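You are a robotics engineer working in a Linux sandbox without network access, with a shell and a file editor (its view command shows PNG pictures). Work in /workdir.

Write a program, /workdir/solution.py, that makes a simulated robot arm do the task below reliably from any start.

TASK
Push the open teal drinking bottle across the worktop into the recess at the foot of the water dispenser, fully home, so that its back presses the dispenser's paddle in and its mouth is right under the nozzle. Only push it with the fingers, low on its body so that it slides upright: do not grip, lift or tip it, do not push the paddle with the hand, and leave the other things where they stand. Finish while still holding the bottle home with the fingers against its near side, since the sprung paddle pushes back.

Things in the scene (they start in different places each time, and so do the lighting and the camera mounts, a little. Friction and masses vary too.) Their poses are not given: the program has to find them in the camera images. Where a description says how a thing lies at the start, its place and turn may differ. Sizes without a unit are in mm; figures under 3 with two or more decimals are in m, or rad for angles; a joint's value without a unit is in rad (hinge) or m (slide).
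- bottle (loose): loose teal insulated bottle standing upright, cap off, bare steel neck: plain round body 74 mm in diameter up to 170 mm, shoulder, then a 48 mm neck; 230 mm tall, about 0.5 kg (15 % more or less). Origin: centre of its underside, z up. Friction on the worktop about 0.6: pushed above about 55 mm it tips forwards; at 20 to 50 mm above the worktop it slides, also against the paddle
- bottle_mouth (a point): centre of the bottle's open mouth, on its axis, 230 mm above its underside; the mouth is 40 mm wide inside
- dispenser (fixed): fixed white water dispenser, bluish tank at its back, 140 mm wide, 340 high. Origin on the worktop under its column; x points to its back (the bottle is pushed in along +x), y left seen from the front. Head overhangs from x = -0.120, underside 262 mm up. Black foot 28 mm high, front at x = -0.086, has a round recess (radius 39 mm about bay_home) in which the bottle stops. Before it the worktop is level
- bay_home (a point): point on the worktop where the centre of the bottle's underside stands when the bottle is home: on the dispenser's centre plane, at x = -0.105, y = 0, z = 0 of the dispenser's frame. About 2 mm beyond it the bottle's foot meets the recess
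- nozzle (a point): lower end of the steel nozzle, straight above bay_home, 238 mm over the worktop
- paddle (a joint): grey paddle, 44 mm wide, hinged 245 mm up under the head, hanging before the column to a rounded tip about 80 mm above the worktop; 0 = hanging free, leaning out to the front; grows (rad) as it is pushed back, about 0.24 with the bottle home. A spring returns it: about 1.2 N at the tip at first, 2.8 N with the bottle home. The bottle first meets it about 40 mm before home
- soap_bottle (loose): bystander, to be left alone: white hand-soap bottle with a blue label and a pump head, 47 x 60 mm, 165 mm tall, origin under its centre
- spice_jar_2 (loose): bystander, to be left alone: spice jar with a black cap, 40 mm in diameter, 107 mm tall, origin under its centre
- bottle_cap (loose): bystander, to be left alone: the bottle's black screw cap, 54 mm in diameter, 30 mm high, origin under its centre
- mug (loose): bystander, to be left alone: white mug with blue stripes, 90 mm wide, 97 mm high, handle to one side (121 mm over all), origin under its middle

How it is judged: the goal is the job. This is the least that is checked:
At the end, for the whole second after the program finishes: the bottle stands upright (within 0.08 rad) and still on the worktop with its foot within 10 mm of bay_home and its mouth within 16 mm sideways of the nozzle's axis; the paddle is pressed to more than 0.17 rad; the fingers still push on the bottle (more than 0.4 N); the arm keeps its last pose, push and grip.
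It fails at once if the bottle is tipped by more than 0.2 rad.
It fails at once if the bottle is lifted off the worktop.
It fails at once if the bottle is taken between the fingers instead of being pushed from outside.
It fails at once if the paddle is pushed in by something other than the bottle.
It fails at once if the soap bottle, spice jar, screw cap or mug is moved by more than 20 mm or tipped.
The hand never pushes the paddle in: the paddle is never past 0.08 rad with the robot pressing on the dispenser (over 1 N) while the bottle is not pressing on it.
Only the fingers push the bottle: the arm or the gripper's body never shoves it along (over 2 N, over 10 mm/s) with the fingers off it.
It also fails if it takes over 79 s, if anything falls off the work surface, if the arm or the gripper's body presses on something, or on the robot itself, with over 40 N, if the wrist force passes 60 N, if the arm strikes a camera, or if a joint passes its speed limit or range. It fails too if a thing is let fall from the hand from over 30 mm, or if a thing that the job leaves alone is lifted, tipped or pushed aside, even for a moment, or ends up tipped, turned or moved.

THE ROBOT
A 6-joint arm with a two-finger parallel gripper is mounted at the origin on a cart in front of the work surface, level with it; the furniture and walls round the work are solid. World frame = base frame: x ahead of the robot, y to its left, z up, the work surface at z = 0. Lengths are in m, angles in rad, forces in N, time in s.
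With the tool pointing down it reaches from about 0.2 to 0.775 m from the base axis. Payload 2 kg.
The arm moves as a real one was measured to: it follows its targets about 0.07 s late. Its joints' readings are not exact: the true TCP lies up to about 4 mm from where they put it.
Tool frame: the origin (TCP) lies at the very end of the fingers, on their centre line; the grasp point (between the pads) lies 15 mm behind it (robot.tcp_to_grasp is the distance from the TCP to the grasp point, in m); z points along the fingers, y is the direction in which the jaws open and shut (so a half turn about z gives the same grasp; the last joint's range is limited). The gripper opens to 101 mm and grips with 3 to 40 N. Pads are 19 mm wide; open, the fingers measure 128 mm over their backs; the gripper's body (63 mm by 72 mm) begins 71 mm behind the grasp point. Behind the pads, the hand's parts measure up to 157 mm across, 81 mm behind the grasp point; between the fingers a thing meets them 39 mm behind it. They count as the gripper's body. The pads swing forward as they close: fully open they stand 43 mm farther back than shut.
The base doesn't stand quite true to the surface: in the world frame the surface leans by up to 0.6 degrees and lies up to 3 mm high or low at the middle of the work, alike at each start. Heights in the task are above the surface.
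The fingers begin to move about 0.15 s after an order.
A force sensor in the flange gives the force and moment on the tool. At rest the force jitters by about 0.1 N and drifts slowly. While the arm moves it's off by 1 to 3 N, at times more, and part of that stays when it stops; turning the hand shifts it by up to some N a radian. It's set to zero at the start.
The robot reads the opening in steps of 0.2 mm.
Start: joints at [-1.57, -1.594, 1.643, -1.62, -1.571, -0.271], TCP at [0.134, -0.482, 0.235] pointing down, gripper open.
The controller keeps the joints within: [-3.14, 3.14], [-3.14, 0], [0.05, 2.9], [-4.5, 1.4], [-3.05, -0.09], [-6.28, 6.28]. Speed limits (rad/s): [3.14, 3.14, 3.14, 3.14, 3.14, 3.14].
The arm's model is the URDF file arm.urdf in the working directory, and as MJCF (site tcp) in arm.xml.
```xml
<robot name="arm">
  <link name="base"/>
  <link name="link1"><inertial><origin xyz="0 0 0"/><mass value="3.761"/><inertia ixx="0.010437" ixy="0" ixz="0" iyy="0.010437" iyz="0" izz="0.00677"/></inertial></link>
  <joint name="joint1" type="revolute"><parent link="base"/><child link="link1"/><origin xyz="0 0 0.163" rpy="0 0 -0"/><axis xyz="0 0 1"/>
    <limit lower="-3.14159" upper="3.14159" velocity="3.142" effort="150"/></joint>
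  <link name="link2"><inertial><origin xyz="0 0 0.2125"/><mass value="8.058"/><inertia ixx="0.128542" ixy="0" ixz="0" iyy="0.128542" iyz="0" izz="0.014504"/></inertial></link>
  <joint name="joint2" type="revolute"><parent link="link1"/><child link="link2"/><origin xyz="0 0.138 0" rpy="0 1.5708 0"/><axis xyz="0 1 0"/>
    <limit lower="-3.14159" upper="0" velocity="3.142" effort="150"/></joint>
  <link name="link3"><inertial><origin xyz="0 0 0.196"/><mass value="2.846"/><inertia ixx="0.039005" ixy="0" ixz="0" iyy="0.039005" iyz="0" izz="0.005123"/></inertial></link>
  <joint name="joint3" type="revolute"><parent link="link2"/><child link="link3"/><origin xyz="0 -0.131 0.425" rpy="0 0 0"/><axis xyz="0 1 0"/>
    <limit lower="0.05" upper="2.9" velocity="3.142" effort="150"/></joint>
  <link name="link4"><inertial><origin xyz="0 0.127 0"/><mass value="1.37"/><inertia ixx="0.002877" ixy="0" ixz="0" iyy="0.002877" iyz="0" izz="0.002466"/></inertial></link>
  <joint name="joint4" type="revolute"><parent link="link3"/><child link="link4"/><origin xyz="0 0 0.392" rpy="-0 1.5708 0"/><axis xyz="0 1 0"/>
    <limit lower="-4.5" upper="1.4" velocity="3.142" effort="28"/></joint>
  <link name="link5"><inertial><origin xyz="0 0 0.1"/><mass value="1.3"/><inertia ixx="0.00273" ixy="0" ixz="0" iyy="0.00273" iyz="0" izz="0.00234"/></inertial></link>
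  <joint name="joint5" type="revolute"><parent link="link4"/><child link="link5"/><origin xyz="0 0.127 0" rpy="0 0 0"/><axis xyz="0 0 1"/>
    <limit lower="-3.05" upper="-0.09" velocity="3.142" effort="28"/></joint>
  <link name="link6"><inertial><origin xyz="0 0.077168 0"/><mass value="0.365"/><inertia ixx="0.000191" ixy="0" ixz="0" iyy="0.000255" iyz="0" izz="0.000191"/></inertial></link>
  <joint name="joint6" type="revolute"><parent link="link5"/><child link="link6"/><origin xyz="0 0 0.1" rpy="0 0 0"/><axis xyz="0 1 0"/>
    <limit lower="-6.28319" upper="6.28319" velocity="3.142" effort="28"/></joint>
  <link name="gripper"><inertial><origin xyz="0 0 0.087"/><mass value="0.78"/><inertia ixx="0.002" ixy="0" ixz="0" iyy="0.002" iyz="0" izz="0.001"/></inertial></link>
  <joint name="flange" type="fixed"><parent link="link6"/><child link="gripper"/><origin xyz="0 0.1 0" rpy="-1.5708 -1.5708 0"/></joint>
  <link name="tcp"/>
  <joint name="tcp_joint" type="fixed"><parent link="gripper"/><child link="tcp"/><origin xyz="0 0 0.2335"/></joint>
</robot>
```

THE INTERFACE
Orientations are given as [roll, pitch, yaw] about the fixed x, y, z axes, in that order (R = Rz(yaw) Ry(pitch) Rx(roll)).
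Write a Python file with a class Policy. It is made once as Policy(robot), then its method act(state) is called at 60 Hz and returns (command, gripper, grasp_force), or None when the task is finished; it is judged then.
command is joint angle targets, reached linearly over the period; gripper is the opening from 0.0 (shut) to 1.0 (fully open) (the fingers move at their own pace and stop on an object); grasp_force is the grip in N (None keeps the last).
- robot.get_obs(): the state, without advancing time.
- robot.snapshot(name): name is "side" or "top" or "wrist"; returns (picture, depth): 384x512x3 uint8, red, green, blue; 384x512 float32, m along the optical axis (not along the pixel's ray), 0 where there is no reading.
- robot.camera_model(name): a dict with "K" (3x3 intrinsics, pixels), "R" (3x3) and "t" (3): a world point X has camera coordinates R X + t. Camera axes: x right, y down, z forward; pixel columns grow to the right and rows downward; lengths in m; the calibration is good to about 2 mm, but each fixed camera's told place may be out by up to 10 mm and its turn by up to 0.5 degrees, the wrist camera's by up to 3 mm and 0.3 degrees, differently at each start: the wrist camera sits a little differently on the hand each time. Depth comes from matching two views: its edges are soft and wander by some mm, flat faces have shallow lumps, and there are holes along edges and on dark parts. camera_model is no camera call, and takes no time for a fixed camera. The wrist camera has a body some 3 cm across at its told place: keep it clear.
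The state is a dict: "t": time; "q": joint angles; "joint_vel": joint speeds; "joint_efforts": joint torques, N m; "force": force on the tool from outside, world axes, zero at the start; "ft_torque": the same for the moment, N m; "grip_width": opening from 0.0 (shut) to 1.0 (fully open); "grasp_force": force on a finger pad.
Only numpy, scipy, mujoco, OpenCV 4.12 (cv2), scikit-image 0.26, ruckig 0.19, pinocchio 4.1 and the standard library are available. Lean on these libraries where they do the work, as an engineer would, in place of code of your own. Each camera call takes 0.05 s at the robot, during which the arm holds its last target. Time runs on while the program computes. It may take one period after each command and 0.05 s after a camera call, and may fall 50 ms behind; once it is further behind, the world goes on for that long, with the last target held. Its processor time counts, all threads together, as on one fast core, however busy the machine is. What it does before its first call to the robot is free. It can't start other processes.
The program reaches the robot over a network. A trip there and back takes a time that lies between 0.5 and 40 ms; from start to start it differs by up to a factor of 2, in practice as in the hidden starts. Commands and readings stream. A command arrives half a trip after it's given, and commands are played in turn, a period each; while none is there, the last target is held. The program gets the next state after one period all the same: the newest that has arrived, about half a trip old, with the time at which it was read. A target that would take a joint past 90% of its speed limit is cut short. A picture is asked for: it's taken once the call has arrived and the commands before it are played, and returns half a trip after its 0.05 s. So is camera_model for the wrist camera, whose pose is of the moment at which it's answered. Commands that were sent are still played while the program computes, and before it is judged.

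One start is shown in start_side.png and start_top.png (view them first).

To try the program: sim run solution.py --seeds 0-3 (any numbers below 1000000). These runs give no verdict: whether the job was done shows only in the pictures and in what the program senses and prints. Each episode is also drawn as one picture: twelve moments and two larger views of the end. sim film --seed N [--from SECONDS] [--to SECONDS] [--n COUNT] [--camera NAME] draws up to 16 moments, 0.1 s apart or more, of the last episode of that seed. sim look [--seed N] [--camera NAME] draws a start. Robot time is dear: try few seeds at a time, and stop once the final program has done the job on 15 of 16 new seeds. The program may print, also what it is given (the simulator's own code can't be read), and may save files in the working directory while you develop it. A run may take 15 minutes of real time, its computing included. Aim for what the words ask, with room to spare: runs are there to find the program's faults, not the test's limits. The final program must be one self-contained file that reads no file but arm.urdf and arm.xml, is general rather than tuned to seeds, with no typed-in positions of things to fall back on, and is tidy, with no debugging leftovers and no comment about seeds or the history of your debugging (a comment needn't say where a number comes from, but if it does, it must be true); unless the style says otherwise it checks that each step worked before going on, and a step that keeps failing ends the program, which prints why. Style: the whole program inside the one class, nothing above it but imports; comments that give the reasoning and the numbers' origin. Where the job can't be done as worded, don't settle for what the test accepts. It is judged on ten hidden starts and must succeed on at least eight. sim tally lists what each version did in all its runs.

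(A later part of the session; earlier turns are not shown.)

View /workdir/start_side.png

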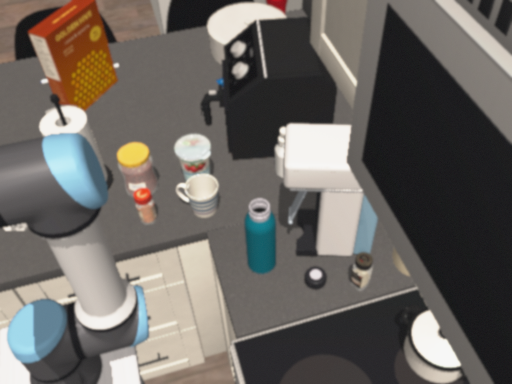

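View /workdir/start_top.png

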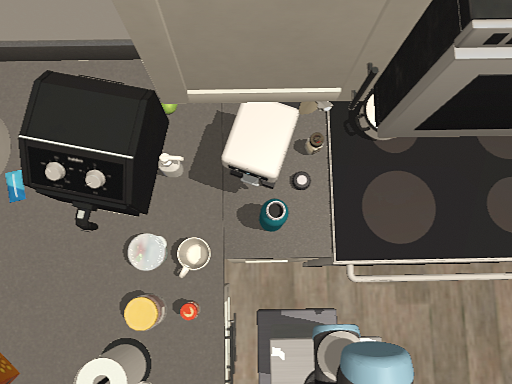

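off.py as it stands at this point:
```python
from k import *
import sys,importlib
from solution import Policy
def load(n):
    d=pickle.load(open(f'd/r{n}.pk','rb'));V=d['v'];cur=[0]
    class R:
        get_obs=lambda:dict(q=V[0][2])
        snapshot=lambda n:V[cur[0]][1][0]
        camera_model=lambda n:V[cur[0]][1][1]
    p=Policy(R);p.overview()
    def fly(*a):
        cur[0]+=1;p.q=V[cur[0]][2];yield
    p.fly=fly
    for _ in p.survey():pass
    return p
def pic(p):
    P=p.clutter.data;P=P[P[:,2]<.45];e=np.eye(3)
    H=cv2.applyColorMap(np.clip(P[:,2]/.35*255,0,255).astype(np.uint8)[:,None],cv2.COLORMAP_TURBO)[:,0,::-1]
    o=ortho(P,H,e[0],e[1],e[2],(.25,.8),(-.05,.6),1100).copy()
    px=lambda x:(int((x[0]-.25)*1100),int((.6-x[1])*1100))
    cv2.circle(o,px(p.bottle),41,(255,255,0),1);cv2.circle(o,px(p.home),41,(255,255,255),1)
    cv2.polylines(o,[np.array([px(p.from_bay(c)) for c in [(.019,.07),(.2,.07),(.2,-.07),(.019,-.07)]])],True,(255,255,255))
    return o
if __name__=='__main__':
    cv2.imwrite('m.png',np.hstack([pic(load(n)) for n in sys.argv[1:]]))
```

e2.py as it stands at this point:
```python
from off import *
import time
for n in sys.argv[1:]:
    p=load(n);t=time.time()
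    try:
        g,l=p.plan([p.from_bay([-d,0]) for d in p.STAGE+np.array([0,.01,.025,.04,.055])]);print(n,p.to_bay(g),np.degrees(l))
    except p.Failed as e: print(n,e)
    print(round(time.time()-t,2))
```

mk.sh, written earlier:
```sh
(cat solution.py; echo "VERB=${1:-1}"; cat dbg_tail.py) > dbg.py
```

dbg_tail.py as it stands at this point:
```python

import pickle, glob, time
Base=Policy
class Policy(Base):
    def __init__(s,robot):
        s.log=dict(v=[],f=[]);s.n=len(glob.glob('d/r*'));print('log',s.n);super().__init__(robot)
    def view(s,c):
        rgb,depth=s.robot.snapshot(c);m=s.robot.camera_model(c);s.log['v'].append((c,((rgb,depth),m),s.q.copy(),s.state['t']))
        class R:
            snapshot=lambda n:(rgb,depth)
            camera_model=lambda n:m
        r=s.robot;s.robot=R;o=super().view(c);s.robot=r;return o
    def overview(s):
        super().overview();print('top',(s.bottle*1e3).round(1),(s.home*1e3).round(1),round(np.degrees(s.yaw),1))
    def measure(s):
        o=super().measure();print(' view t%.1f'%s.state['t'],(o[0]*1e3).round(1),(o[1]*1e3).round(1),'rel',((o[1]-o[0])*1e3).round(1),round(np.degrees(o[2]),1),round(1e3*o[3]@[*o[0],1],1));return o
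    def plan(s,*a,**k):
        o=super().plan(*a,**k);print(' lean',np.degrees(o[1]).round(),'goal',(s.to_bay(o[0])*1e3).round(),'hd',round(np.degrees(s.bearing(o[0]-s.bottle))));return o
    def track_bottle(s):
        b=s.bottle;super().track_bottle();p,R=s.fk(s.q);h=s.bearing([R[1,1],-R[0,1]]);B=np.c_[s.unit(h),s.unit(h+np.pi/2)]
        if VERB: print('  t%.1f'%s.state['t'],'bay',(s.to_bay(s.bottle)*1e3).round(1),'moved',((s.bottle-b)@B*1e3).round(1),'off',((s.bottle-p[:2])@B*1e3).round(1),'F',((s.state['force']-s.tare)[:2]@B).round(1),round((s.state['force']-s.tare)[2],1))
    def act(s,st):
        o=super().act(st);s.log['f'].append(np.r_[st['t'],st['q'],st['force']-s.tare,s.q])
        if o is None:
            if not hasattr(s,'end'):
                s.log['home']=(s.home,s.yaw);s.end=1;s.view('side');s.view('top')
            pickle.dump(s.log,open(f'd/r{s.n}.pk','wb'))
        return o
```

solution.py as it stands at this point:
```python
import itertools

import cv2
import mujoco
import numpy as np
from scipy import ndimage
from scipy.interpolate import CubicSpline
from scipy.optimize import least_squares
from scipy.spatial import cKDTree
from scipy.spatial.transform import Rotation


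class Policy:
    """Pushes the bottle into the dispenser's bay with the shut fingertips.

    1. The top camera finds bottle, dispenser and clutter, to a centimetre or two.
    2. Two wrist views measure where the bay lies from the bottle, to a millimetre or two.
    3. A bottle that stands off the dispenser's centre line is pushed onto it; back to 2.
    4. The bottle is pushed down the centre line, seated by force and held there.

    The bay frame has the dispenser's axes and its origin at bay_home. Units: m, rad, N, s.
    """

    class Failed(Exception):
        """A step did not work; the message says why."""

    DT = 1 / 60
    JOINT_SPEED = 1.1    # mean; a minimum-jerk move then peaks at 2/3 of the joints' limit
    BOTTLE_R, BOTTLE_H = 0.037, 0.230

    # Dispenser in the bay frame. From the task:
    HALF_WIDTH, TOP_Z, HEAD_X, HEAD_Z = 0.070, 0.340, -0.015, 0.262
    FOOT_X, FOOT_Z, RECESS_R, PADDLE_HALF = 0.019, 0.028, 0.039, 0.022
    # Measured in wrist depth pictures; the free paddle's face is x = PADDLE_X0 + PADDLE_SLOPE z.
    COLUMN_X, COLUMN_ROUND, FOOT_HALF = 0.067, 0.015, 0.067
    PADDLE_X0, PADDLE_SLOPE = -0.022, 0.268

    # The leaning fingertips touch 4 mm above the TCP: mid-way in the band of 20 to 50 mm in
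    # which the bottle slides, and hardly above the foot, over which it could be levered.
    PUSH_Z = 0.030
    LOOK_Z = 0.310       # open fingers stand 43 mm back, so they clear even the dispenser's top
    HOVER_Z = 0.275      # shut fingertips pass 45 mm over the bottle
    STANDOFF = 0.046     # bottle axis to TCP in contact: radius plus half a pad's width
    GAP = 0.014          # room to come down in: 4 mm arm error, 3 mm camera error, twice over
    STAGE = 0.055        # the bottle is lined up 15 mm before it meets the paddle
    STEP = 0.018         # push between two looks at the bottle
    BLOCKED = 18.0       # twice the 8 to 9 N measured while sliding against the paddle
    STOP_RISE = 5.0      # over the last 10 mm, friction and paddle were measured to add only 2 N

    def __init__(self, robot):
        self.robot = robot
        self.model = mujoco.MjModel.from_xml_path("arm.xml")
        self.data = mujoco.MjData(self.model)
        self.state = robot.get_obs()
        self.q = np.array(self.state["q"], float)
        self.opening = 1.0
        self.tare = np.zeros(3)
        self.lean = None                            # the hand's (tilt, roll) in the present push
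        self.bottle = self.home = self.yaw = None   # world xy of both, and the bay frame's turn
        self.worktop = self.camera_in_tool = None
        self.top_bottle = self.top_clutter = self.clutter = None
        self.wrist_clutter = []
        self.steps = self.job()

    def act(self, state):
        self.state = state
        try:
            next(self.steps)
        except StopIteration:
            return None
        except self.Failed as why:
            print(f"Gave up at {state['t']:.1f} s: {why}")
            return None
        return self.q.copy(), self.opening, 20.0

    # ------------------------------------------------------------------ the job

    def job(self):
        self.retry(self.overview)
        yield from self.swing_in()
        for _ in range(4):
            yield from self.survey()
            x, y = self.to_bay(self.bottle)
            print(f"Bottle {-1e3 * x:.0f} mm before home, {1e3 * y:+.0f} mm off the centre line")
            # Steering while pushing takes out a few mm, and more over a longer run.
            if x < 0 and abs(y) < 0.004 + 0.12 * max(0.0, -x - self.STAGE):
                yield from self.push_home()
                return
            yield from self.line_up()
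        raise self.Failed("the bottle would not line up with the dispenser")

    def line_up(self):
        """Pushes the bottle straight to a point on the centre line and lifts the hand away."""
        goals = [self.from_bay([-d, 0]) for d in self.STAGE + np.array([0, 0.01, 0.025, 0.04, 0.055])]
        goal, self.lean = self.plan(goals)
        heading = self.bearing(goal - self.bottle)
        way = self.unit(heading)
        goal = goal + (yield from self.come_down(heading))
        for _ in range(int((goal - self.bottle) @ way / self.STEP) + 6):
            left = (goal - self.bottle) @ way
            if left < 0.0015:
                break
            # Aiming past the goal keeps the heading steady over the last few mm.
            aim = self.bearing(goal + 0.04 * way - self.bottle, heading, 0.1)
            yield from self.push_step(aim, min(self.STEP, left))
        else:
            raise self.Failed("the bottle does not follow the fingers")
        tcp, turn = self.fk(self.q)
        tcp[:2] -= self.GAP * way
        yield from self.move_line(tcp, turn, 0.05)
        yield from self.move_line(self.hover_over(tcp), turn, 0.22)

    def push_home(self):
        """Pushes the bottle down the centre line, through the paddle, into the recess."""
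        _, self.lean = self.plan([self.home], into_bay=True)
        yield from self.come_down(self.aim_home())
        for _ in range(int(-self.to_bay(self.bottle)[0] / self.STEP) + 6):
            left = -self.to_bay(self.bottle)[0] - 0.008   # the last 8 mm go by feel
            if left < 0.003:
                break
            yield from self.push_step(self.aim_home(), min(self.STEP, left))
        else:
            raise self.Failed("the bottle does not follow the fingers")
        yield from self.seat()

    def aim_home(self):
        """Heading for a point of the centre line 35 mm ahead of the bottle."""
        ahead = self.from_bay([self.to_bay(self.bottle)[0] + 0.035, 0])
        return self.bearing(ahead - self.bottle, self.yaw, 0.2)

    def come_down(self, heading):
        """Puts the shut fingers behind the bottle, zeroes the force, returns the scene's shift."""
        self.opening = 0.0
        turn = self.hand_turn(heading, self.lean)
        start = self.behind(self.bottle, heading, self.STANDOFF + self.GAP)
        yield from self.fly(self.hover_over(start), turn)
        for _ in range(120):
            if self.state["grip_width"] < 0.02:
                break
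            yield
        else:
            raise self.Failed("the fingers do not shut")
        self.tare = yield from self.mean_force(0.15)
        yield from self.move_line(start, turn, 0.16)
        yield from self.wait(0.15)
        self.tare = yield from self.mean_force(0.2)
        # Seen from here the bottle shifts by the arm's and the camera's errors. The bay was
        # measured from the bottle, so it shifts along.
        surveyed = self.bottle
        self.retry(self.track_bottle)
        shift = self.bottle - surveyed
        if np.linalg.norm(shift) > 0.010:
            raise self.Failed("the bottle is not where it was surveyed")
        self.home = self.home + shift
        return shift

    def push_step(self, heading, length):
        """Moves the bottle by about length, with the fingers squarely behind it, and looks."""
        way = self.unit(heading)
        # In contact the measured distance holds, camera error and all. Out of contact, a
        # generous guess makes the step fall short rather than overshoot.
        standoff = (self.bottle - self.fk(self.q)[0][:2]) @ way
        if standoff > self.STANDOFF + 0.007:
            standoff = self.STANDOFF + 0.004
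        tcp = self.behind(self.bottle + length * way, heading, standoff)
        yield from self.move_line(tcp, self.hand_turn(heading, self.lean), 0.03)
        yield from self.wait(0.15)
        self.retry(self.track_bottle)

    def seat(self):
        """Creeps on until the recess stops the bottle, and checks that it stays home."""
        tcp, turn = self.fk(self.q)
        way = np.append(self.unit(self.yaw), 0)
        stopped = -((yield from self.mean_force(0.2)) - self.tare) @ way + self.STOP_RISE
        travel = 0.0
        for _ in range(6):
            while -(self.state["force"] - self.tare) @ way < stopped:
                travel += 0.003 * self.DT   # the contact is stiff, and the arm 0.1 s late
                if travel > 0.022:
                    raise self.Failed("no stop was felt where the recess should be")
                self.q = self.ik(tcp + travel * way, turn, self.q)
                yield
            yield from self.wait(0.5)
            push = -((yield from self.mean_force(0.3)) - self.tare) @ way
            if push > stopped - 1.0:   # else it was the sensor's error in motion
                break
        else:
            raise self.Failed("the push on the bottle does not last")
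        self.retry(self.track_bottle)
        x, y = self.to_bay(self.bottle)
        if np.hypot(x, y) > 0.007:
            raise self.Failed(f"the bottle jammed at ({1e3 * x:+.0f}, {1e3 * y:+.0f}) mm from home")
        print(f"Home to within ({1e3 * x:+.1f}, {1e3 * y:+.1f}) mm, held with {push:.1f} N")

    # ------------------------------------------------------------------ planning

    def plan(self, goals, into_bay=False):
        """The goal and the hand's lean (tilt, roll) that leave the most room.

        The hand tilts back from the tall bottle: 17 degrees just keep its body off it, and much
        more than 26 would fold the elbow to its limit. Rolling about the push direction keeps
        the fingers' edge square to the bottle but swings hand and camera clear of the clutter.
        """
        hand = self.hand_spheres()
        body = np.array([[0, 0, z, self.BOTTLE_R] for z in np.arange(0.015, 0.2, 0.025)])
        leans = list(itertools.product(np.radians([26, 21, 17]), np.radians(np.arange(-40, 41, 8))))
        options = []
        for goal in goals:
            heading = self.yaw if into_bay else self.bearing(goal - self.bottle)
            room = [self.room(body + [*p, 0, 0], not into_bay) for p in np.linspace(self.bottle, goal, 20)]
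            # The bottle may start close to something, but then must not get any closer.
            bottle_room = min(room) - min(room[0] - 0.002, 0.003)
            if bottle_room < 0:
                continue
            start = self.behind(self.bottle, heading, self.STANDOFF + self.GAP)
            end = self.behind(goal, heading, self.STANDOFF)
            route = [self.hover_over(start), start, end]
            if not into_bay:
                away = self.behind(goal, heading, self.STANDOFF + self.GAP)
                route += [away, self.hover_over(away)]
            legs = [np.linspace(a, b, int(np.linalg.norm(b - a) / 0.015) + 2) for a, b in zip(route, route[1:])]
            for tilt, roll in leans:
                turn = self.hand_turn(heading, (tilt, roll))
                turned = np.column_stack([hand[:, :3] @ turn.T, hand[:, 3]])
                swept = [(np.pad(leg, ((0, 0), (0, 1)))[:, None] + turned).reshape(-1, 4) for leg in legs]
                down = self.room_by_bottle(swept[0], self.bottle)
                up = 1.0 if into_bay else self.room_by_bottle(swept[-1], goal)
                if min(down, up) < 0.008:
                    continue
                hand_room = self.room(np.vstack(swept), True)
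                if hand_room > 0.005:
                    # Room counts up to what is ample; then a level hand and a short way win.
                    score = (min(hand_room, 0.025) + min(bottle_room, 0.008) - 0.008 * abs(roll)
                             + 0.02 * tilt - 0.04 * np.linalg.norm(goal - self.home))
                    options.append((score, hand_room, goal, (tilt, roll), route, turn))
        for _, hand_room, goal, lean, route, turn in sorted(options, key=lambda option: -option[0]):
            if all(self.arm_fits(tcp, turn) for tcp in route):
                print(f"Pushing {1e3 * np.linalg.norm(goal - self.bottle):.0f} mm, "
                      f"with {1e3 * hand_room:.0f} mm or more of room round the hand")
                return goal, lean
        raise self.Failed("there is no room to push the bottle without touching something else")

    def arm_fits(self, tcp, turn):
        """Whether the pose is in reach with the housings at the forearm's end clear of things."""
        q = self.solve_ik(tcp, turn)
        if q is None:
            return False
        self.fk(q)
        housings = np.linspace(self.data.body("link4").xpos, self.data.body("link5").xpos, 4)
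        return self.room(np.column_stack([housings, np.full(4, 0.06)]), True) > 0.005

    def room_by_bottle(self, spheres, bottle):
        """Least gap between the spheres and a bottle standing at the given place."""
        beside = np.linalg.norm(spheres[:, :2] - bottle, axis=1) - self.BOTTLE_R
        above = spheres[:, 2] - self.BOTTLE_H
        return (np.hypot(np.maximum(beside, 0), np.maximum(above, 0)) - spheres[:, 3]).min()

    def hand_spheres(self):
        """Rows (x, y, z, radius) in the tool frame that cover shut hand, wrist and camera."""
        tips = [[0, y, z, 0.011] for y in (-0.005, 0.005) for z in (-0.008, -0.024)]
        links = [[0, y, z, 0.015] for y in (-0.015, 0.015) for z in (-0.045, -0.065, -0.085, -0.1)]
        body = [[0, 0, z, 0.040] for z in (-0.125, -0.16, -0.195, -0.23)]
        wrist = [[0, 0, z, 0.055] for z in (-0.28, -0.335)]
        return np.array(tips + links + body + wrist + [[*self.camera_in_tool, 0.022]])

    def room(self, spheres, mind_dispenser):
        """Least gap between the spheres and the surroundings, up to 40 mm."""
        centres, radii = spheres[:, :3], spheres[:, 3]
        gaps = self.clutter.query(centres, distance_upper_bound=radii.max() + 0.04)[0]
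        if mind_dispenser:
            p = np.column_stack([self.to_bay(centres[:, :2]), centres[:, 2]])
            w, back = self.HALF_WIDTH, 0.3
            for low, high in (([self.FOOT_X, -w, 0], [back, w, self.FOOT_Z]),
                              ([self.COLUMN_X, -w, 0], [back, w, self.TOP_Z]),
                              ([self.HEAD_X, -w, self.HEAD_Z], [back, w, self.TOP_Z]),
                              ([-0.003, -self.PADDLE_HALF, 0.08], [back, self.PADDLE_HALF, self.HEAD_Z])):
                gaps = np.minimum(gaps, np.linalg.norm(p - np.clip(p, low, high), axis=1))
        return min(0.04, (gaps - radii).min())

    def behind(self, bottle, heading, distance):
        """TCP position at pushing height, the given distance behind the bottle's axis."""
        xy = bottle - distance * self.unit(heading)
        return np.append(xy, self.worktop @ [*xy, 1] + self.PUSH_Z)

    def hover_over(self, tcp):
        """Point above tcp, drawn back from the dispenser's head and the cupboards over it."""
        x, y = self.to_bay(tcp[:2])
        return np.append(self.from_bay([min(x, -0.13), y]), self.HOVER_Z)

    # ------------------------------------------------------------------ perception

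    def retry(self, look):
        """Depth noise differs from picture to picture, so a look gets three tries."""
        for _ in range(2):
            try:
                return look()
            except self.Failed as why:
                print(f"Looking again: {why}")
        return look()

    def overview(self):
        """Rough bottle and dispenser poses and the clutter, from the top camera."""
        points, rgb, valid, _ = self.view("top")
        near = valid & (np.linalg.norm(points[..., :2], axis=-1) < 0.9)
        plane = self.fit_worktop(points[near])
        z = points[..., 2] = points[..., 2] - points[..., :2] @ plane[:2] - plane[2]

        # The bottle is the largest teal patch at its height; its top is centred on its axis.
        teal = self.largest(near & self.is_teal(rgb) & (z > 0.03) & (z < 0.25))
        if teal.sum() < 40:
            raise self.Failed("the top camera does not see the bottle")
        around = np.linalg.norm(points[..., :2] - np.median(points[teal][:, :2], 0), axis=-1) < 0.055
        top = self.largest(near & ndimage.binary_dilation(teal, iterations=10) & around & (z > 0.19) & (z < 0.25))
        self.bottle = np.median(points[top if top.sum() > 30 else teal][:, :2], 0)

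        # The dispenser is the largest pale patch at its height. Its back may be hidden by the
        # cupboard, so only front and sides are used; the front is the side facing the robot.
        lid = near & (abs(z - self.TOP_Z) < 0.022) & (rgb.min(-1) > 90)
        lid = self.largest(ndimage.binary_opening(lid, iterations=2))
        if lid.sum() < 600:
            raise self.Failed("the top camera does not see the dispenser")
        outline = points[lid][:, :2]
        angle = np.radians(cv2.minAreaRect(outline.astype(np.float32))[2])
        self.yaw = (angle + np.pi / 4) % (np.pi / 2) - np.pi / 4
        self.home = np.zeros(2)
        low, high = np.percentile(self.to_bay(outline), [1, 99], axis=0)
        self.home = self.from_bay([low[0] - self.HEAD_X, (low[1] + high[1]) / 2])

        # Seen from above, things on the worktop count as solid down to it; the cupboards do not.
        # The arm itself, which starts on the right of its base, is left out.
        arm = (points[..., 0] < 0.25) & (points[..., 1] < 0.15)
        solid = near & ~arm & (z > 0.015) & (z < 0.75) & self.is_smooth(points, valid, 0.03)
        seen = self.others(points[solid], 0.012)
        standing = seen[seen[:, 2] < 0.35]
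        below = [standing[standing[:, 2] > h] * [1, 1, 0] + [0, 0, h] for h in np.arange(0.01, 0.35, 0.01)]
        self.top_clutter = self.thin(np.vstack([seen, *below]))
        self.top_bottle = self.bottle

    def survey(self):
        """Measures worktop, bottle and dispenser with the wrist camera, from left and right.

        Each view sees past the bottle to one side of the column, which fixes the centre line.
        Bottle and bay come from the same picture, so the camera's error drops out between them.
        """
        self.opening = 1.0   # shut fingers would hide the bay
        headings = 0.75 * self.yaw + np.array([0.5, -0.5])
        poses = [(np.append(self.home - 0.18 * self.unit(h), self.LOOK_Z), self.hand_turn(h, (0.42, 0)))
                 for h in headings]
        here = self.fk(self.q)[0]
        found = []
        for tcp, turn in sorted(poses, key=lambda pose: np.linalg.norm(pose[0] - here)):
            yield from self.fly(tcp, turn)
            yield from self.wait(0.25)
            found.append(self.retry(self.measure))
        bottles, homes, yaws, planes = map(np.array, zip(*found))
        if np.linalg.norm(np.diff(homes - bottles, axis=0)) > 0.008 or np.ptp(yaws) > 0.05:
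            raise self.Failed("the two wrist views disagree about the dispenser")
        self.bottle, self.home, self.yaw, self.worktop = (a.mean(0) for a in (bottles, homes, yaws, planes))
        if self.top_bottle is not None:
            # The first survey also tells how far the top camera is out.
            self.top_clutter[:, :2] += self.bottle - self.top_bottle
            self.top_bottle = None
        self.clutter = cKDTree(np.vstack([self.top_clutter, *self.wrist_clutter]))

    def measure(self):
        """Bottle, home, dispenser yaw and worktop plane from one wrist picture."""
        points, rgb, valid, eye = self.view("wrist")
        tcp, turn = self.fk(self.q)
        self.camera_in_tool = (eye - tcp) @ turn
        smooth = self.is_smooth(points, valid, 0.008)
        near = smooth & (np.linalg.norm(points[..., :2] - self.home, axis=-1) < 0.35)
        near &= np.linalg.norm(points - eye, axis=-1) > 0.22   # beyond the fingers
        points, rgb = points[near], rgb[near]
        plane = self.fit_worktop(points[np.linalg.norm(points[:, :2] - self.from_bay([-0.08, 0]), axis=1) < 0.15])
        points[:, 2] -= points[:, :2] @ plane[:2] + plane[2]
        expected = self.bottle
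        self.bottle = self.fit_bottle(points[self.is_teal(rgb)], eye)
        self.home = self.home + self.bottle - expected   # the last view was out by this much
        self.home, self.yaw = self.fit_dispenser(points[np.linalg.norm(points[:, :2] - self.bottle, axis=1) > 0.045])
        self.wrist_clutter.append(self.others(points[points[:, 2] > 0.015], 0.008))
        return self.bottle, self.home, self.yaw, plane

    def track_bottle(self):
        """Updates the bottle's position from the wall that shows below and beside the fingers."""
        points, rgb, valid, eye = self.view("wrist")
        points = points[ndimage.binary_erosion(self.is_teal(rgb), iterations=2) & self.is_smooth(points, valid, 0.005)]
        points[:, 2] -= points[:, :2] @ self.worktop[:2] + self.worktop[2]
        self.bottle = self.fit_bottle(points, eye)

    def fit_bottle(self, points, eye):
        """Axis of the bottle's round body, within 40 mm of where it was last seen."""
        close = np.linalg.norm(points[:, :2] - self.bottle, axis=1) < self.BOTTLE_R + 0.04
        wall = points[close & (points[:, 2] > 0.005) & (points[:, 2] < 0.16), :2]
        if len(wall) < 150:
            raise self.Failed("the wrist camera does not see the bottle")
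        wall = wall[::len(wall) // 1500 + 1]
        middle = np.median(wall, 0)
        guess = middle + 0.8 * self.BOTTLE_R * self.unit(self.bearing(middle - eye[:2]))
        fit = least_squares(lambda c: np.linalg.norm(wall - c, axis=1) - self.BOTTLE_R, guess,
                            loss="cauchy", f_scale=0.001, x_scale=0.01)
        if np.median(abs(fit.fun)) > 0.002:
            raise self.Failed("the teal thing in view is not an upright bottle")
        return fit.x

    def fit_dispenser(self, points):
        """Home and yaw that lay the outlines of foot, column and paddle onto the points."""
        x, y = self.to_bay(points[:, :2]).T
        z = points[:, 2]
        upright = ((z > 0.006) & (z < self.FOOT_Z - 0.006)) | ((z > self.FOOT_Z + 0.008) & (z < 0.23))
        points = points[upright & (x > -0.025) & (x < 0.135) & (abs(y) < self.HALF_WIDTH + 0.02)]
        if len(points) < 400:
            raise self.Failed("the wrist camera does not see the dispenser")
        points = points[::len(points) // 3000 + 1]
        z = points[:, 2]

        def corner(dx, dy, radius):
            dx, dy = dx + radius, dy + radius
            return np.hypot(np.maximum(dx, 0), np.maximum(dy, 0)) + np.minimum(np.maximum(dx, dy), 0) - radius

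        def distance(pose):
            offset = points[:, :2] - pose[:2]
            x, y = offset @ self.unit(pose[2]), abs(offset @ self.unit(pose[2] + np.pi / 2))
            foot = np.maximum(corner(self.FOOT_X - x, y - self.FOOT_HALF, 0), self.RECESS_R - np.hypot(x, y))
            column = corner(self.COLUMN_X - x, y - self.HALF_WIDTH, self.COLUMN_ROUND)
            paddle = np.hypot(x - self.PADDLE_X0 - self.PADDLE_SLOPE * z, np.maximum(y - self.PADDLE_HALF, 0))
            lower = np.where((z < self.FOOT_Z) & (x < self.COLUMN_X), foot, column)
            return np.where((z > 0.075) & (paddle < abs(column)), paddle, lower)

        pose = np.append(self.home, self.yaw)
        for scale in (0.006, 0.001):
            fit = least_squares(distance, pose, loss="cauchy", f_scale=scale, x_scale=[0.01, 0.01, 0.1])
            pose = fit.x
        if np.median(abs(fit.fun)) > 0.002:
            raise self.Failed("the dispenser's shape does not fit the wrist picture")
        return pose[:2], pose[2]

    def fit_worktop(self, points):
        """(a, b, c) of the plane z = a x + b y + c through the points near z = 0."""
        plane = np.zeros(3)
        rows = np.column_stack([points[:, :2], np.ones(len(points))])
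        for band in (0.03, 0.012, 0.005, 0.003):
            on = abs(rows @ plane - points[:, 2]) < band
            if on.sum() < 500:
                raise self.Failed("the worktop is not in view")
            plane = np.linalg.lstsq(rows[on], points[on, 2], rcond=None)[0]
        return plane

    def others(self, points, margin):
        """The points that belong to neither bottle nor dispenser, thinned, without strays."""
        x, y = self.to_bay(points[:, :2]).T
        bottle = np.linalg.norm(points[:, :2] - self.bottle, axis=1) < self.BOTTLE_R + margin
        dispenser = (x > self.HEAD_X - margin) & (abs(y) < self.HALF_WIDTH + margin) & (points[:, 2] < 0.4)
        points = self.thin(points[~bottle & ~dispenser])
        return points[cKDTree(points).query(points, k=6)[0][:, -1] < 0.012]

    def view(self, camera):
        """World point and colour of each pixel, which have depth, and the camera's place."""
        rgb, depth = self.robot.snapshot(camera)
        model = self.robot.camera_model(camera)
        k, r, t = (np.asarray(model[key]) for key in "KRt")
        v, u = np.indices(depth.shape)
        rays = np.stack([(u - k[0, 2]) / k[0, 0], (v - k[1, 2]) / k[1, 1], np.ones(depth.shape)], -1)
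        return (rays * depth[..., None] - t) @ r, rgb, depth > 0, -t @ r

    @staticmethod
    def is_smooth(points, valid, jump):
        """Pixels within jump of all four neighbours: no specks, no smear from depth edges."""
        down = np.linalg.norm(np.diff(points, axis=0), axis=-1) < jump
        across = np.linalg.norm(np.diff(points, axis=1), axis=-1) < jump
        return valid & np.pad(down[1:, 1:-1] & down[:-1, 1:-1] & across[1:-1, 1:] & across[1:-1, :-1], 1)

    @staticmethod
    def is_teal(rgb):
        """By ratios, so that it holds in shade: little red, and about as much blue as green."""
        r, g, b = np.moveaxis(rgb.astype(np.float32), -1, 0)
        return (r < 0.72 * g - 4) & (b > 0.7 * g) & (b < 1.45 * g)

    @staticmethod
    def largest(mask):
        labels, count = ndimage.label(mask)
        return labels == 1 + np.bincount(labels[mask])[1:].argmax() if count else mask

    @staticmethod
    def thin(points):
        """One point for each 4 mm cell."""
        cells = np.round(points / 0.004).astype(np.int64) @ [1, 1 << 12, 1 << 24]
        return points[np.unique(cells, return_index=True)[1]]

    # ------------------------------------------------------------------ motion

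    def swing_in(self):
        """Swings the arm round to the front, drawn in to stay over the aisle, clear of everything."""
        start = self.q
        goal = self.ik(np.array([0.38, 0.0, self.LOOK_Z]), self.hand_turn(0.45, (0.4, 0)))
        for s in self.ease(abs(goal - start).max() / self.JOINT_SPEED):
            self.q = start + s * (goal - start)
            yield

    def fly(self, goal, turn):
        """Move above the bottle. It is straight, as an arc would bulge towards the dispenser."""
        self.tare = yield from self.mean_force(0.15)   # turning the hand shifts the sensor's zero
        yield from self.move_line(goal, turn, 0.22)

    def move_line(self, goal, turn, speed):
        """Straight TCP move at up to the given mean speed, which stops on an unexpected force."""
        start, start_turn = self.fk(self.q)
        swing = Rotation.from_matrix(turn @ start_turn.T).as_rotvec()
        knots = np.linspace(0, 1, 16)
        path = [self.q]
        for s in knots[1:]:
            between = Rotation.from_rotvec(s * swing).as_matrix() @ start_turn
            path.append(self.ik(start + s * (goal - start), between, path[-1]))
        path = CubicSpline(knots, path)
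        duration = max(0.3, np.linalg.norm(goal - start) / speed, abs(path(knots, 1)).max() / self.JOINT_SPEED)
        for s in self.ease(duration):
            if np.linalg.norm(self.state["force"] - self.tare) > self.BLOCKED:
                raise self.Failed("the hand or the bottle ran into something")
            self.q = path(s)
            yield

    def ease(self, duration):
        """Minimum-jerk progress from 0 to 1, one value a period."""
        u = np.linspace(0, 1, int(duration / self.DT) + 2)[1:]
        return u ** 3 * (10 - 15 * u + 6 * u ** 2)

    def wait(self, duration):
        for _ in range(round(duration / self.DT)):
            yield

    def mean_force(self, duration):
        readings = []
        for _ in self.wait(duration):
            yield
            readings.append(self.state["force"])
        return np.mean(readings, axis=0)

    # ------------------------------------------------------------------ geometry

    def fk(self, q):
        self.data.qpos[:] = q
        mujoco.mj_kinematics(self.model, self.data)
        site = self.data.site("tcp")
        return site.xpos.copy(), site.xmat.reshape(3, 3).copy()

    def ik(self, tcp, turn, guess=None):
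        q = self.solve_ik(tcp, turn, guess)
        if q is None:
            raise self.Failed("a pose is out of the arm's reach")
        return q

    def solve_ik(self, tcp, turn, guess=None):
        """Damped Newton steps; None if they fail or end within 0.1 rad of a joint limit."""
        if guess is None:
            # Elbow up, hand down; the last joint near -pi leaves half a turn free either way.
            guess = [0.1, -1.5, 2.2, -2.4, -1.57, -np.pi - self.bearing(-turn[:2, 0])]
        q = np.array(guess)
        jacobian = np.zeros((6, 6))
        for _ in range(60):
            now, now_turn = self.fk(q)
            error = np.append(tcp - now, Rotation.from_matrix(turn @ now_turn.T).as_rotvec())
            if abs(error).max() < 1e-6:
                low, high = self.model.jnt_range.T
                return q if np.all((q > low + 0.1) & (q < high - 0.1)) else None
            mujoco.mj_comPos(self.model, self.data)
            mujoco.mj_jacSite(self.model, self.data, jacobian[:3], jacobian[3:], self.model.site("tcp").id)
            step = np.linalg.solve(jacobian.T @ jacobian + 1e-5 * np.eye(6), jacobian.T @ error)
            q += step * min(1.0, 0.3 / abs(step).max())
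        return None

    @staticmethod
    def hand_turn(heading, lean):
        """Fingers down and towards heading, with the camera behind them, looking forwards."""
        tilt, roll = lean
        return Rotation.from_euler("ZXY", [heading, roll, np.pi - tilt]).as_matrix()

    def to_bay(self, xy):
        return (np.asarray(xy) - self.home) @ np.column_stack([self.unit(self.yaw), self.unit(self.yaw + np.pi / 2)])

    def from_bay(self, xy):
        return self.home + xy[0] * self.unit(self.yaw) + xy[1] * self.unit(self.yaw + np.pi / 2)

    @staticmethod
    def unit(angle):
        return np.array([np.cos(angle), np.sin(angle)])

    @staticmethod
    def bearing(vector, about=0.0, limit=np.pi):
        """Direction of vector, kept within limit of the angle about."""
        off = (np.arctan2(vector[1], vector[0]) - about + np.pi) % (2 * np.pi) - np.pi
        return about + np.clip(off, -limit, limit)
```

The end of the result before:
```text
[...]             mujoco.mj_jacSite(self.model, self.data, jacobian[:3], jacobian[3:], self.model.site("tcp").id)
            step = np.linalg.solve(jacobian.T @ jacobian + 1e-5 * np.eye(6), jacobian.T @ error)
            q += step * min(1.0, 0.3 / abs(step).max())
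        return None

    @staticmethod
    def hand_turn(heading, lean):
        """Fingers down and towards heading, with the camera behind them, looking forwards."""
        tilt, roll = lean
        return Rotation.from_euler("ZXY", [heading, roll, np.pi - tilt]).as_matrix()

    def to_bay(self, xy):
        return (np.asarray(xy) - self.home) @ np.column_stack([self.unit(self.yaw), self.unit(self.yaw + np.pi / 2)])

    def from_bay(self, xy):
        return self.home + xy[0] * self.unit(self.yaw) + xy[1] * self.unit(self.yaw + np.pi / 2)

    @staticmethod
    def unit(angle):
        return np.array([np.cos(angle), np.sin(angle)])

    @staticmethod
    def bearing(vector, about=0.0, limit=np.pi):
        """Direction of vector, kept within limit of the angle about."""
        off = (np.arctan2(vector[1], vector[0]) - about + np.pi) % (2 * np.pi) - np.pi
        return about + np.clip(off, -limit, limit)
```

```bash
cd /workdir; sim run solution.py --seeds 1000-1007
```

```text
seed 1000: ran (36.3 s, 0.62 s of it while the program computed)
  peaks (forces smoothed over 0.04 s; joint_speed as a share of its limit): {'wrist_N': 14.75, 'joint_speed': 0.65}
  printed:
    Bottle 94 mm before home, -112 mm off the centre line
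    Pushing 118 mm, with 40 mm or more of room round the hand
    Bottle 55 mm before home, -0 mm off the centre line
    Pushing 55 mm, with 40 mm or more of room round the hand
    Home to within (+1.4, +0.9) mm, held with 12.3 N
seed 1001: ran (20.59 s, 0.25 s of it while the program computed)
  peaks (forces smoothed over 0.04 s; joint_speed as a share of its limit): {'wrist_N': 15.07, 'joint_speed': 0.65}
  printed:
    Bottle 89 mm before home, -0 mm off the centre line
    Pushing 89 mm, with 40 mm or more of room round the hand
    Home to within (+1.2, +2.0) mm, held with 12.7 N
seed 1002: ran (32.03 s, 0.63 s of it while the program computed)
  peaks (forces smoothed over 0.04 s; joint_speed as a share of its limit): {'wrist_N': 14.7, 'joint_speed': 0.65}
  printed:
    Bottle 123 mm before home, +26 mm off the centre line
    Pushing 73 mm, with 36 mm or more of room round the hand
    Bottle 55 mm before home, -0 mm off the centre line
    Pushing 55 mm, with 40 mm or more of room round the hand
    Home to within (+2.2, +0.7) mm, held with 12.1 N
seed 1003: ran (31.17 s, 0.64 s of it while the program computed)
  peaks (forces smoothed over 0.04 s; joint_speed as a share of its limit): {'wrist_N': 16.49, 'joint_speed': 0.65}
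  printed:
    Bottle 106 mm before home, +57 mm off the centre line
    Pushing 76 mm, with 30 mm or more of room round the hand
    Bottle 55 mm before home, -0 mm off the centre line
    Pushing 55 mm, with 40 mm or more of room round the hand
    Home to within (+1.3, +0.9) mm, held with 13.6 N
seed 1004: ran (34.5 s, 0.61 s of it while the program computed)
  peaks (forces smoothed over 0.04 s; joint_speed as a share of its limit): {'wrist_N': 15.66, 'joint_speed': 0.65}
  printed:
    Bottle 100 mm before home, +51 mm off the centre line
    Pushing 52 mm, with 26 mm or more of room round the hand
    Bottle 110 mm before home, +0 mm off the centre line
    Pushing 110 mm, with 40 mm or more of room round the hand
    Home to within (+1.6, +0.9) mm, held with 12.7 N
seed 1005: ran (32.51 s, 0.73 s of it while the program computed)
  peaks (forces smoothed over 0.04 s; joint_speed as a share of its limit): {'wrist_N': 16.89, 'joint_speed': 0.65}
  printed:
    Bottle 72 mm before home, +67 mm off the centre line
    Pushing 69 mm, with 17 mm or more of room round the hand
    Bottle 55 mm before home, -1 mm off the centre line
    Pushing 55 mm, with 40 mm or more of room round the hand
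    Home to within (+1.3, +1.1) mm, held with 12.6 N
seed 1006: ran (9.02 s, 0.27 s of it while the program computed)
  peaks (forces smoothed over 0.04 s; joint_speed as a share of its limit): {'wrist_N': 1.61, 'joint_speed': 0.65}
  printed:
    Bottle -28 mm before home, -141 mm off the centre line
    Gave up at 7.5 s: there is no room to push the bottle without touching something else
seed 1007: ran (32.58 s, 0.58 s of it while the program computed)
  peaks (forces smoothed over 0.04 s; joint_speed as a share of its limit): {'wrist_N': 15.27, 'joint_speed': 0.65}
  printed:
    Bottle 89 mm before home, -51 mm off the centre line
    Pushing 61 mm, with 40 mm or more of room round the hand
    Bottle 54 mm before home, -2 mm off the centre line
    Pushing 54 mm, with 34 mm or more of room round the hand
    Home to within (+1.1, +1.1) mm, held with 12.8 N
seed 1000 drawn, picture: /workdir/pics/film_23_1000.png
seed 1001 drawn, picture: /workdir/pics/film_23_1001.png
seed 1002 drawn, picture: /workdir/pics/film_23_1002.png
seed 1003 drawn, picture: /workdir/pics/film_23_1003.png
seed 1004 drawn, picture: /workdir/pics/film_23_1004.png
seed 1005 drawn, picture: /workdir/pics/film_23_1005.png
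seed 1006 drawn, picture: /workdir/pics/film_23_1006.png
seed 1007 drawn, picture: /workdir/pics/film_23_1007.png
8 run
```

View /workdir/pics/film_23_1006.png

```bash
cd /workdir; sh mk.sh 0; sim run dbg.py --seeds 1006
```

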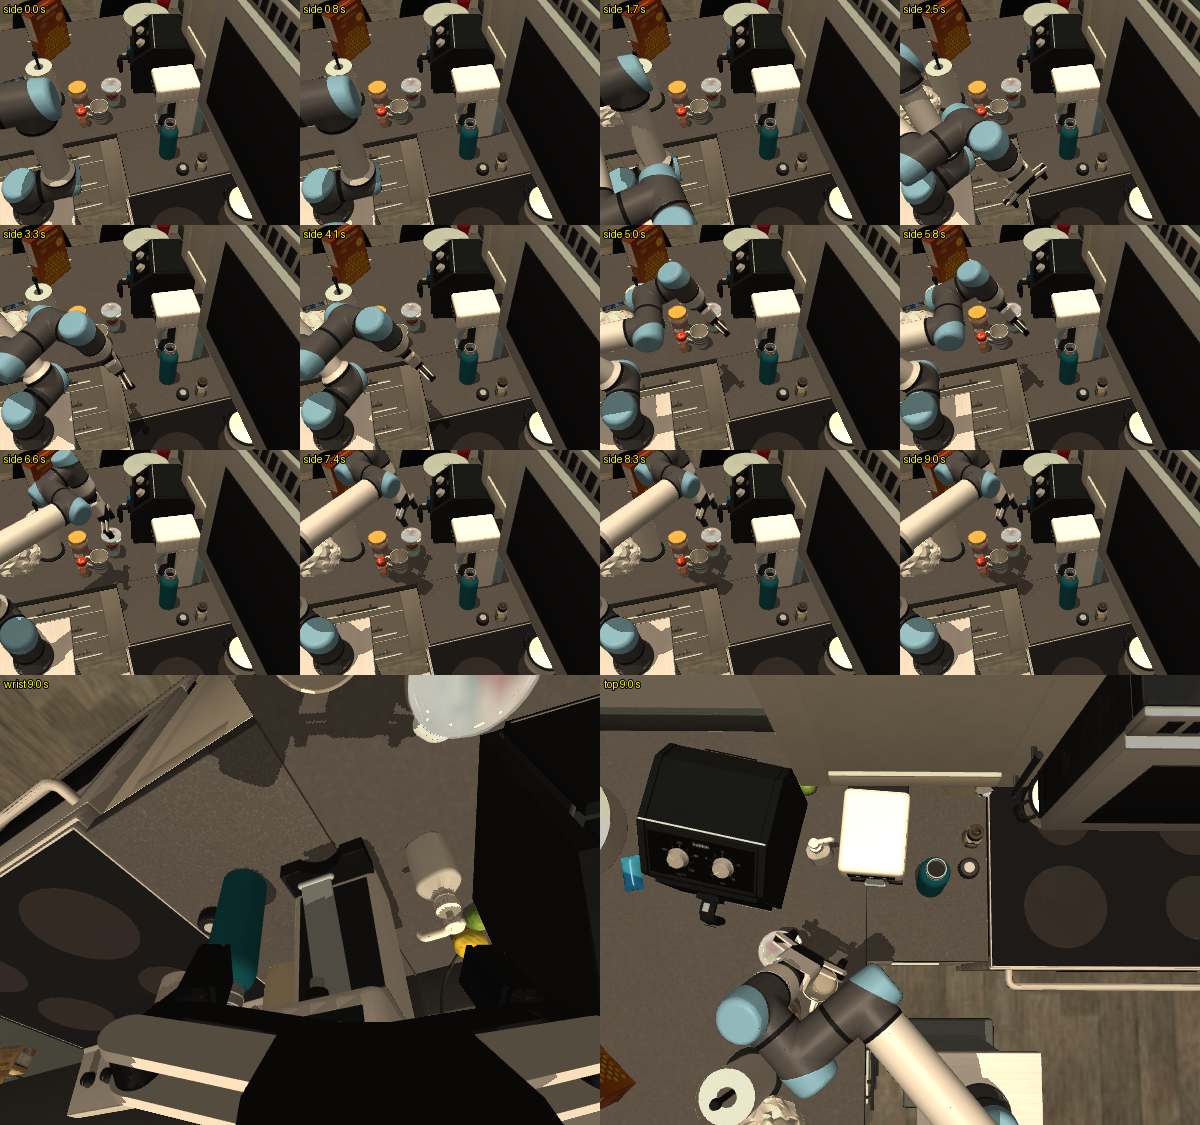

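```text
seed 1006: ran (9.18 s, 0.25 s of it while the program computed)
  peaks (forces smoothed over 0.04 s; joint_speed as a share of its limit): {'wrist_N': 1.61, 'joint_speed': 0.65}
  printed:
    log 9
    top [574.3 129.6] [561.3 265.5] -2.9
     view t5.1 [580.1 121.7] [564.9 265.2] rel [-15.3 143.5] -5.1 -3.4
     view t7.5 [577.6 120.6] [562.4 263.5] rel [-15.1 142.9] -5.1 -3.2
    Bottle -28 mm before home, -141 mm off the centre line
    Gave up at 7.5 s: there is no room to push the bottle without touching something else
seed 1006 drawn, picture: /workdir/pics/film_24_1006.png
1 run
```

```bash
cd /workdir; cp solution.py v1.py; python3 - <<'E'
s=open('solution.py').read()
def R(a,b):
    global s
    assert s.count(a)>=1,a
    s=s.replace(a,b)
def B(a,b,new):
    global s
    i=s.index(a);j=s.index(b);s=s[:i]+new+s[j:]
R("import itertools\n","import itertools\nfrom collections import namedtuple\n")
R('''onto it; back to 2.
''','''onto it, or, if it stands
       beside the dispenser, first drawn out to the front; back to 2.
''')
R('''    DT = 1 / 60
''','''    # A planned push. The ways in and out list TCP places, from the bottle up to the free air.
    Push = namedtuple("Push", "score room goal heading lean way_in way_out")

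    DT = 1 / 60
''')
R("# the hand's (tilt, roll) in the present push","# the hand's lean in the present push")
B("    def line_up(self):","        for _ in range(int((goal",'''    def line_up(self):
        """Pushes the bottle straight to or towards the centre line, and takes the hand away."""
        push = self.plan_line_up()
        heading, way = push.heading, self.unit(push.heading)
        goal = push.goal + (yield from self.come_down(push))
''')
B("        tcp, turn = self.fk(self.q)\n        tcp[:2] -= self.GAP","        for _ in range(int(-self.to_bay",'''        tcp, turn = self.fk(self.q)
        yield from self.move_line(tcp - self.GAP * np.append(way, 0), turn, 0.05)
        for tcp in push.way_out[1:]:
            yield from self.move_line(tcp, self.hand_turn(heading, self.lean), 0.2)

    def push_home(self):
        """Pushes the bottle down the centre line, through the paddle, into the recess."""
        push = self.plan_push(self.bottle, [self.home], into_bay=True)
        if push is None:
            raise self.Failed("there is no room for the hand in front of the bottle")
        yield from self.come_down(push)
''')
B("    def come_down(self","        for _ in range(120):",'''    def come_down(self, push):
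        """Puts the shut fingers behind the bottle, zeroes the force, returns the scene's shift."""
        print(f"Pushing {1e3 * np.linalg.norm(push.goal - self.bottle):.0f} mm, "
              f"with {1e3 * push.room:.0f} mm or more of room round the hand")
        self.opening, self.lean = 0.0, push.lean
        turn = self.hand_turn(push.heading, push.lean)
        yield from self.fly(push.way_in[-1], turn)
''')
R('''        yield from self.move_line(start, turn, 0.16)
''','''        for tcp in push.way_in[-2::-1]:
            yield from self.move_line(tcp, turn, 0.16)
''')
B("    def plan(self","    def room_by_bottle",'''    def plan_line_up(self):
        """The push onto the centre line; if that is cramped, a push to a better place to start."""
        on_line = [self.from_bay([-self.STAGE - more, 0]) for more in (0, 0.01, 0.025, 0.04, 0.055)]
        best = self.plan_push(self.bottle, on_line)
        if best is None or best.room < 0.012:
            side = self.to_bay(self.bottle)[1]
            for x, share in itertools.product((-0.045, -0.075), (0.5, 0.75, 1.0)):
                first = self.plan_push(self.bottle, [self.from_bay([x, share * side])])
                if first is None or (best and first.room < best.room + 0.003):
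                    continue
                second = self.plan_push(first.goal, on_line[:3])
                if second and (best is None or second.room > best.room + 0.003):
                    best = first._replace(room=min(first.room, second.room))
        if best is None:
            raise self.Failed("there is no room to push the bottle without touching something else")
        return best

    def plan_push(self, bottle, goals, into_bay=False):
        """The best straight push to one of the goals, or None if none leaves 5 mm of room."""
        hand = self.hand_spheres()
        body = np.array([[0, 0, z, self.BOTTLE_R] for z in np.arange(0.015, 0.2, 0.025)])
        options = []
        for goal in goals:
            room = [self.room(body + [*p, 0, 0], not into_bay) for p in np.linspace(bottle, goal, 20)]
            # The bottle may start close to something, but then must not get any closer.
            bottle_room = min(room) - min(room[0] - 0.002, 0.003)
            if bottle_room < 0:
                continue
            heading = self.aim_home() if into_bay else self.bearing(goal - bottle)
            start = self.behind(bottle, heading, self.STANDOFF + self.GAP)
            end = self.behind(goal, heading, self.STANDOFF)
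            for lean, turn in self.leans(heading):
                # Only the fingertips, the first four spheres, may touch the bottle.
                if self.room_by_bottle(self.sweep(hand[4:], [end], turn), goal) < 0.004:
                    continue
                room = self.room(self.sweep(hand, self.along([start, end], 0.015), turn), True)
                if room > 0.005:
                    # With equal room, an ordinary lean and a short way home win.
                    tilt, roll, spin = lean
                    merit = (min(bottle_room, 0.008) + 0.02 * tilt - 0.008 * abs(roll) - 0.001 * spin
                             - 0.04 * np.linalg.norm(goal - self.home))
                    options.append((min(room, self.AMPLE) + merit, merit, goal, heading, lean, start, end))

        # Arm and approach are dearer to check, and can only lower an option's score.
        best = None
        for bound, merit, goal, heading, lean, start, end in sorted(options, key=lambda o: -o[0])[:40]:
            if best and best.score >= bound:
                break
            turn = self.hand_turn(heading, lean)
            room = min(bound - merit, self.arm_room([start], turn, bottle), self.arm_room([end], turn, goal))
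            room, way_in = self.way_up(start, turn, bottle, room)
            way_out = None
            if not into_bay:
                room, way_out = self.way_up(self.behind(goal, heading, self.STANDOFF + self.GAP), turn, goal, room)
            if room > 0.005 and (best is None or room + merit > best.score):
                best = self.Push(room + merit, room, goal, heading, lean, way_in, way_out)
        return best

    def leans(self, heading):
        """The hand's leans (tilt, roll, spin) for a heading, each with its rotation matrix.

        The hand tilts back from the tall bottle; much more than 26 degrees would fold the elbow
        to its limit. Rolling about the push direction keeps the fingers' edge square to the
        bottle but swings the hand clear of clutter. A half spin puts the camera on the other side.
        """
        for lean in itertools.product(np.radians([26, 21, 17, 13]), np.radians(np.arange(-48, 49, 8)), (0, np.pi)):
            turn = self.hand_turn(heading, lean)
            if abs(self.bearing(-turn[:2, 0])) < 2.1:   # keeps the last joint well within its range
                yield lean, turn

    def way_up(self, tcp, turn, bottle, enough):
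        """Room (up to enough) and TCP places of the best way from the bottle to the free air.

        Directly up if possible; else first back along the fingers, or level towards the robot,
        which gets the hand round the bottle and out from under the cupboards.
        """
        best = (0.0, None)
        for back, level in itertools.product((0, 0.07, 0.12), (False, True)):
            if enough <= max(best[0], 0.005):
                break
            drawn = tcp - back * turn[:, 2]
            hover = self.hover_over(drawn)
            way = [tcp] + [drawn] * (back > 0) + [np.append(hover[:2], drawn[2])] * level + [hover]
            swept = self.sweep(self.hand_spheres(), self.along(way, 0.015), turn)
            room = min(enough, self.room(swept, True))
            if room > max(best[0], 0.005) and self.room_by_bottle(swept, bottle) > 0.008:
                room = min(room, self.arm_room(self.along(way, 0.05), turn, bottle))
                if room > best[0] + 0.002:
                    best = (room, way)
        return best

    def arm_room(self, places, turn, bottle):
        """Least room round the forearm's end and the wrist's housings; 0 if out of reach."""
        q, centres = None, []
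        for tcp in places:
            q = self.solve_ik(tcp, turn, q)
            if q is None:
                return 0.0
            self.fk(q)
            elbow, first, second = (self.data.body(name).xpos for name in ("link3", "link4", "link5"))
            centres += [*np.linspace(first, second, 3), *np.linspace(first, elbow, 6)[1:3]]
        spheres = np.column_stack([centres, np.full(len(centres), 0.06)])
        return min(self.room(spheres, True), self.room_by_bottle(spheres, bottle))

    @staticmethod
    def along(way, spacing):
        """Places at most spacing apart along a list of corners."""
        return np.vstack([np.linspace(a, b, int(np.linalg.norm(b - a) / spacing) + 2) for a, b in zip(way, way[1:])])

    @staticmethod
    def sweep(spheres, places, turn):
        """Tool-frame spheres in the world, for each of the TCP places."""
        centres = (np.asarray(places)[:, None] + spheres[:, :3] @ turn.T).reshape(-1, 3)
        return np.column_stack([centres, np.tile(spheres[:, 3], len(places))])

''')
R("    STEP = 0.018 ","    AMPLE = 0.025        # more room than this is no reason to prefer a push\n    STEP = 0.018 ")
R("up to 40 mm.","up to what is ample.")
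R("radii.max() + 0.04)","radii.max() + self.AMPLE)")
R("return min(0.04, (gaps","return min(self.AMPLE, (gaps")
R("(0.42, 0))","(0.42, 0, 0))");R("(0.4, 0))","(0.4, 0, 0))")
B('        """Fingers down and towards','\n    def to_bay','''        """Fingers down and towards heading; without spin the camera is behind them, looking ahead."""
        tilt, roll, spin = lean
        leaning = Rotation.from_euler("ZXY", [heading, roll, np.pi - tilt])
        return (leaning * Rotation.from_euler("z", spin)).as_matrix()
''')
R("count as solid down to it; the cupboards do not.","count as solid down to it, and the cupboards as\n        # solid behind their fronts.")
R("fronts.\n        # The arm itself","fronts. The arm itself")
R("        self.top_clutter = self.thin(np.vstack([seen, *below]))","        behind = [seen[seen[:, 2] > 0.35] + [d, 0, 0] for d in np.arange(0.03, 0.2, 0.03)]\n        self.top_clutter = self.thin(np.vstack([seen, *below, *behind]))")
open('solution.py','w').write(s)
t=open('dbg_tail.py').read()
i=t.index("    def plan(");j=t.index("    def track_b")
t=t[:i]+"""    def come_down(s,u):
        print(' lean',np.degrees(u.lean).round(),'goal',(s.to_bay(u.goal)*1e3).round(),'hd',round(np.degrees(u.heading)),len(u.way_in));return super().come_down(u)
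"""+t[j:]
t=t.replace("h=s.bearing([R[1,1],-R[0,1]])","h=s.bearing(s.bottle-p[:2])*0+s.hd").replace("print(' lean'","s.hd=u.heading;print(' lean'")
open('dbg_tail.py','w').write(t)
E
cat > e2.py <<'E'
from off import *
import time
for n in sys.argv[1:]:
    p=load(n);t=time.time();print('log',n,p.to_bay(p.bottle))
    if 1:
        o=p.plan_push
        def pp(b,g,*a):
            u=o(b,g,*a);print('    ',p.to_bay(b),'->',p.to_bay(u.goal if u else g[0]),u and (round(u.room*1e3),round(np.degrees(u.heading)),np.degrees(u.lean),len(u.way_in),len(u.way_out)));return u
        p.plan_push=pp
    try:
        u=p.plan_line_up();print(p.to_bay(u.goal),u.room,np.degrees(u.lean))
    except p.Failed as e: print(e)
    print(round(time.time()-t,2))
E
python3 e2.py 9 1 3 2 4 5 7 8
```

```text
log 9 [ 0.0279 -0.1413]
     [ 0.0279 -0.1413] -> [-0.11 -0.  ] (11, 129, array([ 26., -16., 180.]), 3, 3)
     [ 0.0279 -0.1413] -> [-0.045  -0.0706] (12, 131, array([ 26., -16., 180.]), 3, 3)
     [ 0.0279 -0.1413] -> [-0.045 -0.106] (21, 149, array([ 13., -16., 180.]), 4, 3)
     [-0.045 -0.106] -> [-0.055 -0.   ] (25, 90, array([26.,  0.,  0.]), 2, 2)
     [ 0.0279 -0.1413] -> [-0.045  -0.1413] None
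     [ 0.0279 -0.1413] -> [-0.075  -0.0706] (20, 140, array([ 13., -16., 180.]), 3, 3)
     [ 0.0279 -0.1413] -> [-0.075 -0.106] (13, 156, array([ 13., -24., 180.]), 3, 3)
     [ 0.0279 -0.1413] -> [-0.075  -0.1413] None
[-0.045 -0.106] 0.020622849384801897 [ 13. -16. 180.]
2.59
log 1 [0.0421 0.1449]
     [0.0421 0.1449] -> [-0.055 -0.   ] None
     [0.0421 0.1449] -> [-0.045   0.0724] None
     [0.0421 0.1449] -> [-0.045   0.1087] None
     [0.0421 0.1449] -> [-0.045   0.1449] None
     [0.0421 0.1449] -> [-0.075   0.0724] None
     [0.0421 0.1449] -> [-0.075   0.1087] None
     [0.0421 0.1449] -> [-0.075   0.1449] None
there is no room to push the bottle without touching something else
0.87
log 3 [-0.0343  0.1068]
     [-0.0343  0.1068] -> [-0.055 -0.   ] None
     [-0.0343  0.1068] -> [-0.045   0.0534] None
     [-0.0343  0.1068] -> [-0.045   0.0801] None
     [-0.0343  0.1068] -> [-0.045   0.1068] None
     [-0.0343  0.1068] -> [-0.075   0.0534] None
     [-0.0343  0.1068] -> [-0.075   0.0801] None
     [-0.0343  0.1068] -> [-0.075   0.1068] None
there is no room to push the bottle without touching something else
0.96
log 2 [-0.0539 -0.2385]
     [-0.0539 -0.2385] -> [-0.055 -0.   ] (25, 88, array([26.,  0.,  0.]), 2, 2)
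[-0.055 -0.   ] 0.024999999999999998 [26.  0.  0.]
1.35
log 4 [-0.0044  0.1618]
     [-0.0044  0.1618] -> [-0.065  0.   ] (25, -100, array([ 21.,  24., 180.]), 2, 2)
[-0.065  0.   ] 0.025 [ 21.  24. 180.]
0.75
log 5 [-0.0644  0.1161]
     [-0.0644  0.1161] -> [-0.055  0.   ] (21, -82, array([17.,  0.,  0.]), 2, 2)
[-0.055  0.   ] 0.02135828382351144 [17.  0.  0.]
0.79
log 7 [-0.0762  0.2001]
     [-0.0762  0.2001] -> [-0.11  0.  ] (16, -82, array([ 26.,  -8., 180.]), 2, 2)
[-0.11  0.  ] 0.016481421951890292 [ 26.  -8. 180.]
0.61
log 8 [-0.0864 -0.1535]
     [-0.0864 -0.1535] -> [-0.055  0.   ] (25, 72, array([26.,  0.,  0.]), 2, 2)
[-0.055  0.   ] 0.024999999999999998 [26.  0.  0.]
0.56
```

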